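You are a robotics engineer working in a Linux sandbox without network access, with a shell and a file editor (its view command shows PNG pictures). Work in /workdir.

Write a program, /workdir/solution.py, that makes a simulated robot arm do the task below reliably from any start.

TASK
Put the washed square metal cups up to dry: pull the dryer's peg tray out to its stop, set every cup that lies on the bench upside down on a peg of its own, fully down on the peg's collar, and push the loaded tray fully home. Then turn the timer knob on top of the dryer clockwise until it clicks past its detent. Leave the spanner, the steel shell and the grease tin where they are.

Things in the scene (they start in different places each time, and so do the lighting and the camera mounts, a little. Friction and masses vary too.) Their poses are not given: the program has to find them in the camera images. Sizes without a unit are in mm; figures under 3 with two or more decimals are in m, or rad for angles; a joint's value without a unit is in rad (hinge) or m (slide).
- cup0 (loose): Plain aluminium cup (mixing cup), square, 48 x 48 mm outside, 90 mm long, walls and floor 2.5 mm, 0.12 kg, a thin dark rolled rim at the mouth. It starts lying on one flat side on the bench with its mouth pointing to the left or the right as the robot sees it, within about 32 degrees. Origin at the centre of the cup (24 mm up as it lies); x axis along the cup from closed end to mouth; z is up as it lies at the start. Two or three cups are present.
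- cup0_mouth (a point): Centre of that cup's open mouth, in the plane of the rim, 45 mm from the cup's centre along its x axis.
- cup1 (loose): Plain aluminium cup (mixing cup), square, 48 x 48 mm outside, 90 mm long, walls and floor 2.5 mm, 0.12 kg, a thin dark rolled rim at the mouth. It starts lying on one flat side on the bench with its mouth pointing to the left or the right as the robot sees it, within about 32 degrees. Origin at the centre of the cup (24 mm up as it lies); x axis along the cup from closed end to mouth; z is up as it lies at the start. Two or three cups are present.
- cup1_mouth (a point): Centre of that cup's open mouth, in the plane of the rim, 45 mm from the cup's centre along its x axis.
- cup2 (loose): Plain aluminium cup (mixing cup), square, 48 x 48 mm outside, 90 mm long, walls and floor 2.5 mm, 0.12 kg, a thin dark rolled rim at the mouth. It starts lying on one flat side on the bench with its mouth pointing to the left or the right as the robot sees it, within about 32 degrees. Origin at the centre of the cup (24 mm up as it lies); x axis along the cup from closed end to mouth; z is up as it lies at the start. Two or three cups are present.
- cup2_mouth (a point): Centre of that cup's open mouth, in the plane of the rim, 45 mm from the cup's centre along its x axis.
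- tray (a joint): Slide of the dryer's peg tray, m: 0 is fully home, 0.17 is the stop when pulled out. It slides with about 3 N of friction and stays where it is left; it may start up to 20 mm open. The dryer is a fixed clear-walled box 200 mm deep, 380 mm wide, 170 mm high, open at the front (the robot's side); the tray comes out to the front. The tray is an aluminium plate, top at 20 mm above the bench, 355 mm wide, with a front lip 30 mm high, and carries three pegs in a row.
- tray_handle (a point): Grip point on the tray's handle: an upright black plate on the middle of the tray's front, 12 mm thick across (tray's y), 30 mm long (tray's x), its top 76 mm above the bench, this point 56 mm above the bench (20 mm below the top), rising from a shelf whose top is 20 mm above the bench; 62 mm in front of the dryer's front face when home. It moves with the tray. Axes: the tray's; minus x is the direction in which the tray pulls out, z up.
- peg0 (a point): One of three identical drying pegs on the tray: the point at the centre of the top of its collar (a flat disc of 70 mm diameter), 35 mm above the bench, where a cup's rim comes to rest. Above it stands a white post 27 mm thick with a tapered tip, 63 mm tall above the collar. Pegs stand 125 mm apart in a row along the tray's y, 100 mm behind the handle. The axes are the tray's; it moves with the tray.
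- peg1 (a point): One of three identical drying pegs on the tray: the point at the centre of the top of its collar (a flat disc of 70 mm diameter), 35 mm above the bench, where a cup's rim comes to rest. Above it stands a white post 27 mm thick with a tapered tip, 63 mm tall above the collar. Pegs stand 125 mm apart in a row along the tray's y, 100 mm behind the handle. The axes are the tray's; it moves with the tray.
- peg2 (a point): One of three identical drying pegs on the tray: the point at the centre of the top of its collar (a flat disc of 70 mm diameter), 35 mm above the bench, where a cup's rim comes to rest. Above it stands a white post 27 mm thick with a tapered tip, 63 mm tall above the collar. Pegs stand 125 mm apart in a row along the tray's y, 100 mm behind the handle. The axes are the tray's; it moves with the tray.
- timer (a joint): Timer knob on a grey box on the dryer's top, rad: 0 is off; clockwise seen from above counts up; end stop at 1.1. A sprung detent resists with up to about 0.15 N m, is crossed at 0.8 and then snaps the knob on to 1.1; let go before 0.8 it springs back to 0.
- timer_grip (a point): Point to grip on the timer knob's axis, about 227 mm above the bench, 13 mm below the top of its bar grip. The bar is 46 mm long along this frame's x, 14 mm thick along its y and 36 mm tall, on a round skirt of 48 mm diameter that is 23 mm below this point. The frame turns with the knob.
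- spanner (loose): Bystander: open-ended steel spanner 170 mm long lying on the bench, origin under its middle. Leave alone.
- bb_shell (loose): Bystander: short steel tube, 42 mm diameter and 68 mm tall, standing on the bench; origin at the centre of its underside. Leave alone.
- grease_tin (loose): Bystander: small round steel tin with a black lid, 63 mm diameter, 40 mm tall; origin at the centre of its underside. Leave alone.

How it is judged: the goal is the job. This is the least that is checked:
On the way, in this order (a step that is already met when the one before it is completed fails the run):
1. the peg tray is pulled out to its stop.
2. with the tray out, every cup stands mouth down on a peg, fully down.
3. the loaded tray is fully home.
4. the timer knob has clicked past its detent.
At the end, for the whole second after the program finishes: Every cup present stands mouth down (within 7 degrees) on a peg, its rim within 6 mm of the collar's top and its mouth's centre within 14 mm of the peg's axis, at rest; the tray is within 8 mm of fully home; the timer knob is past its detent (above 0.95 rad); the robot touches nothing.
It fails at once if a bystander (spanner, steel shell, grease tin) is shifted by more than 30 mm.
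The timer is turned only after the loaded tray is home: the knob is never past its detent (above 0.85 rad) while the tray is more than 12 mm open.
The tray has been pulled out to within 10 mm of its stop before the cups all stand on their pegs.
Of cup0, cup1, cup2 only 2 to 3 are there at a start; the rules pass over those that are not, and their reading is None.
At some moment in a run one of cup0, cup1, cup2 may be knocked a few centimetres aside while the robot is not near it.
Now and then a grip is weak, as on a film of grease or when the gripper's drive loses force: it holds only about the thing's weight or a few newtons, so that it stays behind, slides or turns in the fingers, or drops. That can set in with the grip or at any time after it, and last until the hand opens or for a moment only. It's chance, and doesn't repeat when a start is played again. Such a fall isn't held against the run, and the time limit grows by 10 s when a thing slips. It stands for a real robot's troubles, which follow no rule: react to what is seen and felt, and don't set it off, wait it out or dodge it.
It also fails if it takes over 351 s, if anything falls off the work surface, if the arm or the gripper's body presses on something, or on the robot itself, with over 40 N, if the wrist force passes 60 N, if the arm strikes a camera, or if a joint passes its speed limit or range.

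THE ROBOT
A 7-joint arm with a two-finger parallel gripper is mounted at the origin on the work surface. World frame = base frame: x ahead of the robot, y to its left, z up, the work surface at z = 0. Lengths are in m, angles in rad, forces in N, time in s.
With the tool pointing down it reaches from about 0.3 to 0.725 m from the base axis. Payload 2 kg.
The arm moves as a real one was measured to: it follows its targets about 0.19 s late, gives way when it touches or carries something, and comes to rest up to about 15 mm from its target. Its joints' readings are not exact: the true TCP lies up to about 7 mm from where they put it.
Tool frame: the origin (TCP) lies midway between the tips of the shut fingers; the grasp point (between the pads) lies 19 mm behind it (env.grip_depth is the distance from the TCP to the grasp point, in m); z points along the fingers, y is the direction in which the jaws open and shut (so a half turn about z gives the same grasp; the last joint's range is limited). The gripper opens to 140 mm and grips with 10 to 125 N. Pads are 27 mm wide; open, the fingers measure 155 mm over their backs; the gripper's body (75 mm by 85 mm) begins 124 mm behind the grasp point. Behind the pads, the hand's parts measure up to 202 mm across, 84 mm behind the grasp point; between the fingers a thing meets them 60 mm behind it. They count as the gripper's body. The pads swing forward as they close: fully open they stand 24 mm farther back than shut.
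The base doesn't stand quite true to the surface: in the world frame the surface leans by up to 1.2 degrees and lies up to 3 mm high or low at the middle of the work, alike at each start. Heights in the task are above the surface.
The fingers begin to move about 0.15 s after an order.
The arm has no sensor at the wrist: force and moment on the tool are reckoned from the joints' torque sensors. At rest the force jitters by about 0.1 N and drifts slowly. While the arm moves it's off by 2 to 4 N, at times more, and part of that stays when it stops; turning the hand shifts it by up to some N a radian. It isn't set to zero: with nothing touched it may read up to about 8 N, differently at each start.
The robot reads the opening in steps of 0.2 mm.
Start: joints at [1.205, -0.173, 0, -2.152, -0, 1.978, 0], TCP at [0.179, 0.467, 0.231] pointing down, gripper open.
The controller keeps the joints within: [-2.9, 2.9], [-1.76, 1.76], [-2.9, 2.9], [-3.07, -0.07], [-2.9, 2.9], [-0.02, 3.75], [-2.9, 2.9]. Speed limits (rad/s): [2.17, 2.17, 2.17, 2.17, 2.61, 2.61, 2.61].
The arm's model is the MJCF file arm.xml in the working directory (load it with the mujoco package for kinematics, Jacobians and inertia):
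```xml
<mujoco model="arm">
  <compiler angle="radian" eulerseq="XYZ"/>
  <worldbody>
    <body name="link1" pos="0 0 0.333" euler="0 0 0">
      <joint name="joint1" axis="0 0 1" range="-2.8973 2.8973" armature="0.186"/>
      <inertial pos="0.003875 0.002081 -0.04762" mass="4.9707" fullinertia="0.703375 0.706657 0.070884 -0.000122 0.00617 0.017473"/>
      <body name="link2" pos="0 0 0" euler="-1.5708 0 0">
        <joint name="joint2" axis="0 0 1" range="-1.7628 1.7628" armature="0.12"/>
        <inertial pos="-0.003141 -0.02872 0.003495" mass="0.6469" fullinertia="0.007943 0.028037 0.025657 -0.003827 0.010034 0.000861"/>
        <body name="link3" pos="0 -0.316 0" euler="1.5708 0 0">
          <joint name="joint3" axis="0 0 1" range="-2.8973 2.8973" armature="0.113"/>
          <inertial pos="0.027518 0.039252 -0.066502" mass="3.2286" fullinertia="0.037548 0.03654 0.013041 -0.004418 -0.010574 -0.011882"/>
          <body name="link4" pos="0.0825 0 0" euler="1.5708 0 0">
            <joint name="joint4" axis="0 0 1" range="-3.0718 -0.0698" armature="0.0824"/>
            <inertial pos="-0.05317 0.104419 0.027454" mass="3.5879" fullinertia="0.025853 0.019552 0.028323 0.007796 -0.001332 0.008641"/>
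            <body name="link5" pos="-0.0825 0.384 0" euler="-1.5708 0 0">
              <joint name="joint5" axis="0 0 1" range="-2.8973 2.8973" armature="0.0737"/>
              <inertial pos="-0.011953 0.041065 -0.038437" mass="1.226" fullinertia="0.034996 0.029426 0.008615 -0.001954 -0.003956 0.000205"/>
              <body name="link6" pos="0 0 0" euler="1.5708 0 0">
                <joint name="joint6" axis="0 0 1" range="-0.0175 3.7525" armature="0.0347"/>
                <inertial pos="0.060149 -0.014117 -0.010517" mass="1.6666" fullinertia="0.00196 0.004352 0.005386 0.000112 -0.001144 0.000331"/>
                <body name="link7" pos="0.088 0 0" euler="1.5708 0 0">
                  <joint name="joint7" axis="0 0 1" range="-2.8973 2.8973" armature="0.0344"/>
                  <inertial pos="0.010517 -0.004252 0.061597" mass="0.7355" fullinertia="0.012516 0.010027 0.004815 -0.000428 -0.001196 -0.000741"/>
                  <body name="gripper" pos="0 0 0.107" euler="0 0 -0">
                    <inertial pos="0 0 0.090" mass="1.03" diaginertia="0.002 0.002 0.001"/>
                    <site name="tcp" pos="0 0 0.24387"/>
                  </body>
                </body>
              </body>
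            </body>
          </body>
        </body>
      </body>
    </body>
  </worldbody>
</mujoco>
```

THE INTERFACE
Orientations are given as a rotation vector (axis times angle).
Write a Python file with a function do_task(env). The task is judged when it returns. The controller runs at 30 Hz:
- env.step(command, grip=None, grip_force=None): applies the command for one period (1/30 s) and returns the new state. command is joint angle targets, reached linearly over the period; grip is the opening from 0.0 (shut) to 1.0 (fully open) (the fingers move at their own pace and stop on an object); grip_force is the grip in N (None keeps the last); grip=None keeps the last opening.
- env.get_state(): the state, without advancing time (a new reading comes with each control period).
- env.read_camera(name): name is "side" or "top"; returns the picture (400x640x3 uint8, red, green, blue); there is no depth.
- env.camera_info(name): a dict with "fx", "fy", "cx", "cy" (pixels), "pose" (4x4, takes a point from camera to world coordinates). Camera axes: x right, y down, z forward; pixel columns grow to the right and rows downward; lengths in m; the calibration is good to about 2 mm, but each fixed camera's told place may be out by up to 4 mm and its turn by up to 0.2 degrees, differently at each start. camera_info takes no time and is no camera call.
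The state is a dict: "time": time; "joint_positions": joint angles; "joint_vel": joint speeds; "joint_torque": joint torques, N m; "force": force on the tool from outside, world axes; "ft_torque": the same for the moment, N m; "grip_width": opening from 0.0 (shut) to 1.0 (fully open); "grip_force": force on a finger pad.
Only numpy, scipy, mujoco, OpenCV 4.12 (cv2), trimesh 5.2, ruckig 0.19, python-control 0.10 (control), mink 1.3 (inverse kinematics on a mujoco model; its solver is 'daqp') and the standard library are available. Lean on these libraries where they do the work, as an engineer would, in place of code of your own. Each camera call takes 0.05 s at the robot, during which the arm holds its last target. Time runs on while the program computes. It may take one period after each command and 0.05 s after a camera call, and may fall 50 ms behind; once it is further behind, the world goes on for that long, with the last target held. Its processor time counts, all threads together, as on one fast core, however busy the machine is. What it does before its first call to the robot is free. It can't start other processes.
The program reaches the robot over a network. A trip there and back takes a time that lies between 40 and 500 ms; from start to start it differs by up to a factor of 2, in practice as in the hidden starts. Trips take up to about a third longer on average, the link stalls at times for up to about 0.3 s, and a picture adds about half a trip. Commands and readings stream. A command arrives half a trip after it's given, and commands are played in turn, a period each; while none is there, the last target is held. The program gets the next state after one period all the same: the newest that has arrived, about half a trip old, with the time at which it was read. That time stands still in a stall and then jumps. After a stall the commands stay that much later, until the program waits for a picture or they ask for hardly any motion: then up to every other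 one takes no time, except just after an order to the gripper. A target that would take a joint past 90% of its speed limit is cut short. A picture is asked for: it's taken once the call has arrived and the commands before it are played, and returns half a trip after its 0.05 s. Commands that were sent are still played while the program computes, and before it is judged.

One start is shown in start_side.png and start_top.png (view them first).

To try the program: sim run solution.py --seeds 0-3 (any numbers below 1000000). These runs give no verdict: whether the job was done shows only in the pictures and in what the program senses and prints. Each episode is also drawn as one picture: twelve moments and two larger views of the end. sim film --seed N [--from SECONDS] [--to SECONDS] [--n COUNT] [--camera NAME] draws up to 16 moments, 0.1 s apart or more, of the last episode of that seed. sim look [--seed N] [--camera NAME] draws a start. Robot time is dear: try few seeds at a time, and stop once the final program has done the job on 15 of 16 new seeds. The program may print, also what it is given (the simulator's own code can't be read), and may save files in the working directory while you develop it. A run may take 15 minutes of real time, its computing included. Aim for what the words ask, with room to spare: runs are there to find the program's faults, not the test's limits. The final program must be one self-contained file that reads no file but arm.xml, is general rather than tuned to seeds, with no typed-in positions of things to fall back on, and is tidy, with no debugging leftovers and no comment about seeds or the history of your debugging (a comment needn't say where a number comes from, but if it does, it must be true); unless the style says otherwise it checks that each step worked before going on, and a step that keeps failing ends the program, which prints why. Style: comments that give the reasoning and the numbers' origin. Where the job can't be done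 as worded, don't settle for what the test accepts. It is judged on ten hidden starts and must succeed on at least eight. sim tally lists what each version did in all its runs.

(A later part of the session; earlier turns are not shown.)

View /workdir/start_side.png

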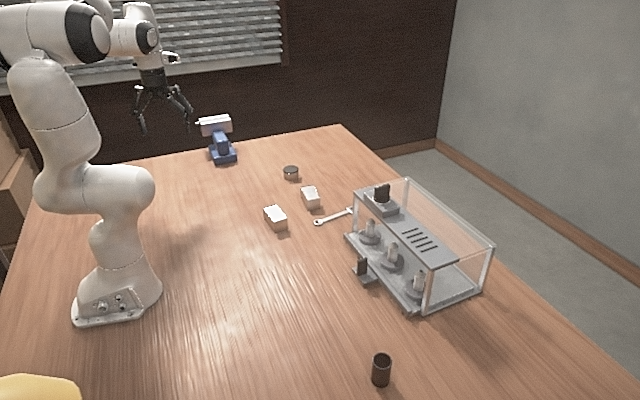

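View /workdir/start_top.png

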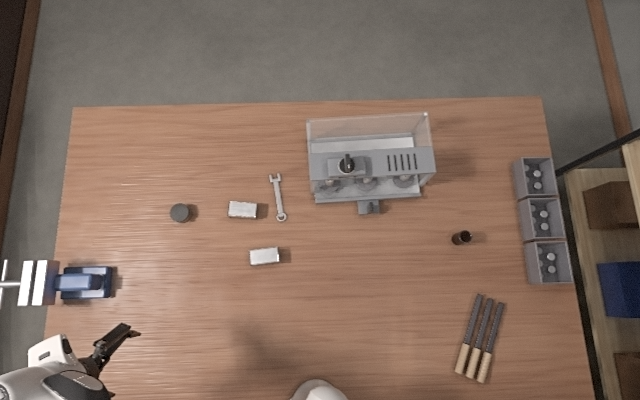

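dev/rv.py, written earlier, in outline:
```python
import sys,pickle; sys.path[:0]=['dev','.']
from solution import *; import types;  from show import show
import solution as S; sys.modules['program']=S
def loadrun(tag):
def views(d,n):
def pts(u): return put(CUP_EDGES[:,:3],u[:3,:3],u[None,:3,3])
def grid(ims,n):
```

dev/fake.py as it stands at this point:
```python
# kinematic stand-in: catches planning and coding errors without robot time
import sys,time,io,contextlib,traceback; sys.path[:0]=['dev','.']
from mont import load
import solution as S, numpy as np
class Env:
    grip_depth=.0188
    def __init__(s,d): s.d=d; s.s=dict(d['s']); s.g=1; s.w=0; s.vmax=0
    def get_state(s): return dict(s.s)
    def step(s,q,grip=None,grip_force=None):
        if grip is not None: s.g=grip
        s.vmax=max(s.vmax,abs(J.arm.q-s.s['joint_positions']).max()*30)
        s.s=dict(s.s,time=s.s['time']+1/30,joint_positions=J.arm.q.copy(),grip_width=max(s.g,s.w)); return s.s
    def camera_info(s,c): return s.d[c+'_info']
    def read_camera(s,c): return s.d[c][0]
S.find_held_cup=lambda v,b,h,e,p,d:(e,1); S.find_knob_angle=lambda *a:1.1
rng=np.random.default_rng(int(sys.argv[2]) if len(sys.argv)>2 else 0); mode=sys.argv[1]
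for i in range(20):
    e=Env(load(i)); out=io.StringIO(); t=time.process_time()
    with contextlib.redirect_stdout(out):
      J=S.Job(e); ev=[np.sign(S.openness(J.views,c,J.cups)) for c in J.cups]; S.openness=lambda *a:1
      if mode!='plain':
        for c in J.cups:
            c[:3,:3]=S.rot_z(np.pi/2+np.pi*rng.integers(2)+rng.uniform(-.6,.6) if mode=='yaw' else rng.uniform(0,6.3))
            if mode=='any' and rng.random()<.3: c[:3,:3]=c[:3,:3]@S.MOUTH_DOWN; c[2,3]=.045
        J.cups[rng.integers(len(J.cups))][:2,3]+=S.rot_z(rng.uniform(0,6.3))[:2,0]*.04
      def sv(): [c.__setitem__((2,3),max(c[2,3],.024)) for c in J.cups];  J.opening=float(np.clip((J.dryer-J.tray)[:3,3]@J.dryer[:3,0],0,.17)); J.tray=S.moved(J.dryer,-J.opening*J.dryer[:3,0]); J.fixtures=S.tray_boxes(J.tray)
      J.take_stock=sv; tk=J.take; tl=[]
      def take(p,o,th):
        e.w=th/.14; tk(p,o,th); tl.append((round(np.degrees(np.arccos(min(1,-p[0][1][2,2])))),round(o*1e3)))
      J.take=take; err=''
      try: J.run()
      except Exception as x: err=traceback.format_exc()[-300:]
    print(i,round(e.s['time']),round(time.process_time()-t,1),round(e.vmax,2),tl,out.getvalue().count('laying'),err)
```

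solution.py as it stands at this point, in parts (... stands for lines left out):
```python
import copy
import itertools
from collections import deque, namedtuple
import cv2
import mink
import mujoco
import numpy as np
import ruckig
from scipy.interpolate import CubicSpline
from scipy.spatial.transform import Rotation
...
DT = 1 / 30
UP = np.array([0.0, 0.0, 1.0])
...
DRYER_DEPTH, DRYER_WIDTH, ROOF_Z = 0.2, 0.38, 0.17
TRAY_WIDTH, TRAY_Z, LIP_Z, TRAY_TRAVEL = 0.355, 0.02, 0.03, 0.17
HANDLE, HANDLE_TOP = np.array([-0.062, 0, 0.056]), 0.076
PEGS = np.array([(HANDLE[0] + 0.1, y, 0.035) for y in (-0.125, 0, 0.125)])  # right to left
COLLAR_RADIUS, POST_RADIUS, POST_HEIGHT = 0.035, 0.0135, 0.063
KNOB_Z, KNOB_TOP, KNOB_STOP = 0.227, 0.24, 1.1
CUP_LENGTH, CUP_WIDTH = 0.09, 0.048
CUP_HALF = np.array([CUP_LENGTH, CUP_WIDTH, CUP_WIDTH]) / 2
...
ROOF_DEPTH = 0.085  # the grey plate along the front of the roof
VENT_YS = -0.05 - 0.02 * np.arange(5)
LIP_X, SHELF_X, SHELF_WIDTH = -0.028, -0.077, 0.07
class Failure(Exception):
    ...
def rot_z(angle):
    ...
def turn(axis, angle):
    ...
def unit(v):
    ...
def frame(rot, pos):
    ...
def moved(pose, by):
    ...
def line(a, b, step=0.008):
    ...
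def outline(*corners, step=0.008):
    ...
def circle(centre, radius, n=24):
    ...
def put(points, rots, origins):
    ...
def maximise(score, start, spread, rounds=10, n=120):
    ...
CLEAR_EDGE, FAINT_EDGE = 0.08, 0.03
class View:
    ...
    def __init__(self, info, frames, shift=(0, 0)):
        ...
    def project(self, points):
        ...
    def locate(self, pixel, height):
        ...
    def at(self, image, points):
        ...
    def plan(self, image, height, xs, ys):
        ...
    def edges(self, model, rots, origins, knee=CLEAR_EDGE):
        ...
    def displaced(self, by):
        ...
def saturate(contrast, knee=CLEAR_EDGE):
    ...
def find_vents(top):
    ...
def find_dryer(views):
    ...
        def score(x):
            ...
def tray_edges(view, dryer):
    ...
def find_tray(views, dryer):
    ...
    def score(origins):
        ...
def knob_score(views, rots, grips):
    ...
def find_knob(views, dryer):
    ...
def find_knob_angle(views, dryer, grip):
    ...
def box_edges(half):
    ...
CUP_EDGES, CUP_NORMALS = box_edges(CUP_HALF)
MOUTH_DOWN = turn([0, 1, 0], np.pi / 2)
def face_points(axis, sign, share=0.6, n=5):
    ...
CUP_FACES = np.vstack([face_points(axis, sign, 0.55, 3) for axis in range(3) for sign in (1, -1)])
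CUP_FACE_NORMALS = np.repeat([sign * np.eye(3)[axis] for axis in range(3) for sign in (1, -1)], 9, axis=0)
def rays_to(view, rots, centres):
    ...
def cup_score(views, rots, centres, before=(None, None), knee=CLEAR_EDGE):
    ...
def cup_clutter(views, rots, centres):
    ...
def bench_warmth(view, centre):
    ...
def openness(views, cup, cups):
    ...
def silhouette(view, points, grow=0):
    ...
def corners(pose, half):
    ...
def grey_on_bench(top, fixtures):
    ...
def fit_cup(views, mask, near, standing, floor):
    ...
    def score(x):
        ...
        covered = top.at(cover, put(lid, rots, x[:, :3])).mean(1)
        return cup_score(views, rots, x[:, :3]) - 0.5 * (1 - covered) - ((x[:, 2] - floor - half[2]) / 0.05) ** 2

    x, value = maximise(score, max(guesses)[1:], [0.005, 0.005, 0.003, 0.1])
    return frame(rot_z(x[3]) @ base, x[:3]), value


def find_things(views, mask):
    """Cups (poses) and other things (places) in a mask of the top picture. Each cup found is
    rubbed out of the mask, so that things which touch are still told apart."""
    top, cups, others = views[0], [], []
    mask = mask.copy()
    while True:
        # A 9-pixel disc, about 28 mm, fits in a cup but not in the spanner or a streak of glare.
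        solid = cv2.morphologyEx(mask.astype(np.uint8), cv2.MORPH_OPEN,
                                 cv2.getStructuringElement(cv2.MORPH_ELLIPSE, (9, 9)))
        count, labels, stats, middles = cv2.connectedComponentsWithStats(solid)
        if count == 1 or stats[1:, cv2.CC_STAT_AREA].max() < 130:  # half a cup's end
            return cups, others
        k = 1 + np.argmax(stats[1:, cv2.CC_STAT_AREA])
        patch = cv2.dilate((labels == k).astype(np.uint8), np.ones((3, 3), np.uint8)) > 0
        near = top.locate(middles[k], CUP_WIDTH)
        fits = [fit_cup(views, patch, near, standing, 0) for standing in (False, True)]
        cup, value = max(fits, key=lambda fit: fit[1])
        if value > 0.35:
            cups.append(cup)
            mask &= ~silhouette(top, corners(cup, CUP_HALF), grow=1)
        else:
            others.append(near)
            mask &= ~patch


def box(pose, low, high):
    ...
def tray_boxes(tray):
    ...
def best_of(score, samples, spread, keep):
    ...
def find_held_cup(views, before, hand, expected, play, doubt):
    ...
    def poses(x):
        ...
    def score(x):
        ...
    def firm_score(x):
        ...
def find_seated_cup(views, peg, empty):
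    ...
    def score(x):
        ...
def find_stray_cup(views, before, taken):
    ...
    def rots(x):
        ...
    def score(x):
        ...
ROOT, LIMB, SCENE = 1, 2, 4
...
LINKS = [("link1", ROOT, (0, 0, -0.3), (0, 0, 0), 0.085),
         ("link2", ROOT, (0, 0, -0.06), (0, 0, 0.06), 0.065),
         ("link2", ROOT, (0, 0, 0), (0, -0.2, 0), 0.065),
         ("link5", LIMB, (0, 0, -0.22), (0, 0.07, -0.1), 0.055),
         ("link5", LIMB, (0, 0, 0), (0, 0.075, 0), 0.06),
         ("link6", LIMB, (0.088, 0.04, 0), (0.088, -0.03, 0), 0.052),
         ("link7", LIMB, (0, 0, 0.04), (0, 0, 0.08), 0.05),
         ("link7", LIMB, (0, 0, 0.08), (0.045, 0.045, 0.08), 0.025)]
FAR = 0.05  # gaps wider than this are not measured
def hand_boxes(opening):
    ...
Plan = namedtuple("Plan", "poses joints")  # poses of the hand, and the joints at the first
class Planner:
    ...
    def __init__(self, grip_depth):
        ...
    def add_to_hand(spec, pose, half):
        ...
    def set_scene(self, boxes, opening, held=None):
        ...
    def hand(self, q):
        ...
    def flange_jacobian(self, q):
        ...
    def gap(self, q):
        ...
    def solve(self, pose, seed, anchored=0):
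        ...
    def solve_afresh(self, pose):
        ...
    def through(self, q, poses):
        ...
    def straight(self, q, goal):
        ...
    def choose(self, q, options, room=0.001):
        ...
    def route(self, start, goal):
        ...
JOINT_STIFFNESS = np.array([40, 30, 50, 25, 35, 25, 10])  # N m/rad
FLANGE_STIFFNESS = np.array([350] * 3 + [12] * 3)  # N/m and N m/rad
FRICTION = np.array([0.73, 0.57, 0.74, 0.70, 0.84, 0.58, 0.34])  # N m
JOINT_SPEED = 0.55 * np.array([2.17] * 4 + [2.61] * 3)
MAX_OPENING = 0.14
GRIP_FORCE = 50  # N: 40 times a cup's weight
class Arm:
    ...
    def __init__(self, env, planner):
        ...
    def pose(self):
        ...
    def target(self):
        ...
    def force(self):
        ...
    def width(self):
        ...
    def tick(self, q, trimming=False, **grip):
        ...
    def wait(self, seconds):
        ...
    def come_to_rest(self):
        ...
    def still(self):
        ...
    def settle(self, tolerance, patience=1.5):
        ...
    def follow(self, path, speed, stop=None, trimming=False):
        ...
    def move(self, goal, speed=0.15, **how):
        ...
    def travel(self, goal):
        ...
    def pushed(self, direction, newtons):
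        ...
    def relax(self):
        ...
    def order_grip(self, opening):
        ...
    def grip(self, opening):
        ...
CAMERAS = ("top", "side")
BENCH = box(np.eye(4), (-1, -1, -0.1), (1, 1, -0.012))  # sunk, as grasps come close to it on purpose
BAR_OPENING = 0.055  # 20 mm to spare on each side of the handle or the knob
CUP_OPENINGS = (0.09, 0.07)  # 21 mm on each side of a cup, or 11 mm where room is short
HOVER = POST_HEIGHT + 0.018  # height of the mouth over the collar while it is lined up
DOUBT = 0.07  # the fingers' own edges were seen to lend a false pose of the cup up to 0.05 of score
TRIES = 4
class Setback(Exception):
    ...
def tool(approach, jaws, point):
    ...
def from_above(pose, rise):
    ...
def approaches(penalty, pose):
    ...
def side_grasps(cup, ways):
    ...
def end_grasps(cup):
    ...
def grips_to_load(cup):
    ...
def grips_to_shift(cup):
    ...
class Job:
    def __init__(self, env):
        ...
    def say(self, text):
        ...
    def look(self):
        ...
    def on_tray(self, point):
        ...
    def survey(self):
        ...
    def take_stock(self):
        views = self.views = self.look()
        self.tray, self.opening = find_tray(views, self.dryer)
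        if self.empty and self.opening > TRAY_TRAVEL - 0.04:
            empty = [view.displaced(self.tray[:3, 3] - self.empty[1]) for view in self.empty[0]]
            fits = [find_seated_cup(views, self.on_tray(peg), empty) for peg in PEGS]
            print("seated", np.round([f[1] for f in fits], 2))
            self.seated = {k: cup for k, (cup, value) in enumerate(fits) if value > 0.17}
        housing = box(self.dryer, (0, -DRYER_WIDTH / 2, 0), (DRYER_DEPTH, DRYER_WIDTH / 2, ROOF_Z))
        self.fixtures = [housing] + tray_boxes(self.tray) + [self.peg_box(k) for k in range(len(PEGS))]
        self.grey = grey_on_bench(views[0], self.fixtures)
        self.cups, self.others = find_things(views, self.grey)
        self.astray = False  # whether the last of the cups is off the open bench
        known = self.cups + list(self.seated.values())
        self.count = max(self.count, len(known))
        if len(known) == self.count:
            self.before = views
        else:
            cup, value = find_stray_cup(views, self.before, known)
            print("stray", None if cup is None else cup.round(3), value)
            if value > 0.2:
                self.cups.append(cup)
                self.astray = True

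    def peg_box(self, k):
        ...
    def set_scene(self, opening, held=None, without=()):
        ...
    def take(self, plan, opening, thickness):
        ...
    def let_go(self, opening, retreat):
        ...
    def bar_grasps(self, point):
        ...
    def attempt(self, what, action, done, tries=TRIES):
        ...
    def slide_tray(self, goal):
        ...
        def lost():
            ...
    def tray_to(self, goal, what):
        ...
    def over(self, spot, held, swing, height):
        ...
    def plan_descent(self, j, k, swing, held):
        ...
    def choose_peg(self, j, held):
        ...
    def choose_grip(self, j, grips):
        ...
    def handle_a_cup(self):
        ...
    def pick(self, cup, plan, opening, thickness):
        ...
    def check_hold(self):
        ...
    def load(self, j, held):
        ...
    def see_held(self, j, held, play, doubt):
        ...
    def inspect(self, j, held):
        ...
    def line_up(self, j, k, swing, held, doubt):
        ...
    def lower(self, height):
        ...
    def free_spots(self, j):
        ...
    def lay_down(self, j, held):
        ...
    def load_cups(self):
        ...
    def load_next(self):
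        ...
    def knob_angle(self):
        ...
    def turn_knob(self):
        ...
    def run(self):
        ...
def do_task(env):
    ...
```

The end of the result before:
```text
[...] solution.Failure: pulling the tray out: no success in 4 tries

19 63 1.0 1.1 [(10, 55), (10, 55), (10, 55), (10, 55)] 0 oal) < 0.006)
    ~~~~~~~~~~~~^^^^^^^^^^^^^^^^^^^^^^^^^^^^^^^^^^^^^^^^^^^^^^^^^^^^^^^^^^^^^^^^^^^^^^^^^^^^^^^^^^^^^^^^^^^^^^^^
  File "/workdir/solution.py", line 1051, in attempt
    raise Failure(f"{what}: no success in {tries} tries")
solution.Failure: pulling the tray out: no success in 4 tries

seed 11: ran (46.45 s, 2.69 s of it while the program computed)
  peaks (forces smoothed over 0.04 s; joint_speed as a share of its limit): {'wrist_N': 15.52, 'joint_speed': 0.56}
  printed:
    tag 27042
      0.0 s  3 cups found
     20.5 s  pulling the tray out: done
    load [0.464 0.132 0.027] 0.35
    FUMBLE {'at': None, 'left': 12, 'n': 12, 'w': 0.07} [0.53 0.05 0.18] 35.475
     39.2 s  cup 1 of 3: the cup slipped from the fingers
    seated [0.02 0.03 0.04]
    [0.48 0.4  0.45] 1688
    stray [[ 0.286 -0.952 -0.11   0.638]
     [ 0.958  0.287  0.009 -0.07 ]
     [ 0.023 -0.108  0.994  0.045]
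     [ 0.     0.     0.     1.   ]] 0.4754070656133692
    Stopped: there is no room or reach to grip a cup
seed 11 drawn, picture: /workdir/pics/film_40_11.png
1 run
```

```bash
cd /workdir; sed -i 's/^S.find_held_cup=/S.Arm.pushed=lambda s,d,n:(lambda:n==9); S.find_held_cup=/' dev/fake.py; OMP_NUM_THREADS=1 python dev/fake.py any 3 | cut -c1-130 | grep -c -i fail
cat > dev/t10.py <<'E'
import sys,time,glob; sys.path[:0]=['dev','.']
from rv import *
from multiprocessing import Pool
def one(tag):
    d=loadrun(tag); D=d['calls'][0][4][0]; empty=None; o=[];f=[]
    for name,n,a,k,r in d['calls']:
        if name!='find_tray': continue
        V,_=views(d,n); T=r[0]
        if r[1]>.15:
            if empty is None: empty=V; continue
            row=[]
            for p in PEGS:
                c,v=find_seated_cup(V,T[:3,:3]@p+T[:3,3],empty); a=c[:3,:3],c[None,:3,3]
                row.append('%.2f/%.2f'%(v,(cup_score(V,*a,empty,.03)-.4*cup_clutter(V,*a))[0]))
            o.append(' '.join(row))
    for name,n,a,k,r in d['calls']:
        if name=='find_things':
            V,_=views(d,n); g=grey_on_bench(V[0],[])
            f+=['c%.2f%s'%(cup_score(V,c[:3,:3],c[None,:3,3])[0],'S'*int(abs(c[2,0])>.5)) for c in r[0]]
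            f+=['o%.2f'%max(fit_cup(V,g&silhouette(V[0],corners(frame(np.eye(3),p),[.04,.04,.01])),p,s,0)[1] for s in(0,1)) for p in r[1]]
    cs=sorted(x for x in f if x[0]=='c');os_=sorted(x for x in f if x[0]=='o')
    return tag,' | '.join(o),cs[:1],[x for x in cs if 'S' in x],os_[-1:],len(os_)
for r in Pool(4).map(one,[f[9:14] for f in glob.glob('data/run_*')]): print(*r)
E
OMP_NUM_THREADS=1 python dev/t10.py
```

```text
0
46722 0.33/0.35 0.03/-0.10 0.03/-0.14 | 0.35/0.36 0.30/0.35 0.04/-0.14 | 0.35/0.36 0.32/0.36 0.30/0.33 ['c0.57'] [] ['o0.23'] 7
67055 0.29/0.34 0.03/-0.08 0.03/-0.10 | 0.30/0.35 0.28/0.35 0.06/-0.10 | 0.30/0.35 0.27/0.34 0.34/0.37 ['c0.49'] [] ['o0.17'] 7
86482 0.33/0.37 0.05/-0.07 0.03/-0.09 | 0.33/0.37 0.25/0.28 0.04/-0.07 | 0.32/0.37 0.26/0.30 0.38/0.42 ['c0.58'] [] ['o0.15'] 7
30859 0.32/0.36 0.06/-0.08 0.03/-0.13 | 0.33/0.37 0.28/0.35 0.06/-0.08 | 0.34/0.37 0.30/0.37 0.35/0.40 ['c0.54'] [] ['o0.20'] 7
27042 0.02/-0.12 0.03/-0.08 0.03/-0.13 ['c0.42'] [] ['o0.24'] 3
13063 0.12/-0.00 0.09/-0.03 0.03/-0.11 | 0.03/-0.11 0.03/-0.11 0.03/-0.11 | 0.26/0.30 0.05/-0.08 0.03/-0.11 | 0.26/0.31 0.05/-0.08 0.06/-0.08 | 0.26/0.31 0.05/-0.08 0.04/-0.08 | 0.28/0.32 0.20/0.24 0.06/-0.05 ['c0.05'] [] ['o0.19'] 10
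57260 0.29/0.31 0.03/-0.10 0.04/-0.11 | 0.29/0.31 0.03/-0.10 0.03/-0.13 | 0.29/0.31 0.25/0.28 0.03/-0.12 | 0.30/0.32 0.26/0.30 0.32/0.36 ['c0.10'] [] ['o0.17'] 8
37736 0.32/0.37 0.02/-0.09 0.02/-0.10 | 0.33/0.37 0.23/0.28 0.04/-0.07 | 0.33/0.38 0.25/0.30 0.33/0.30 ['c0.51'] [] ['o0.26'] 7
08418 0.33/0.38 0.06/-0.08 0.03/-0.14 | 0.31/0.35 0.27/0.35 0.06/-0.11 ['c0.48'] [] ['o0.20'] 6
53903 0.30/0.34 0.04/-0.11 0.03/-0.13 | 0.33/0.38 0.26/0.30 0.06/-0.09 ['c0.60'] [] ['o0.18'] 6
63566 0.31/0.33 0.06/-0.08 0.03/-0.14 | 0.30/0.33 0.27/0.32 0.05/-0.13 ['c0.57'] [] ['o0.18'] 6
27201 0.33/0.38 0.05/-0.08 0.03/-0.11 | 0.33/0.37 0.24/0.29 0.07/-0.05 | 0.33/0.37 0.24/0.28 0.24/0.28 | 0.34/0.38 0.24/0.28 0.26/0.31 ['c0.45'] [] ['o0.07'] 4
```

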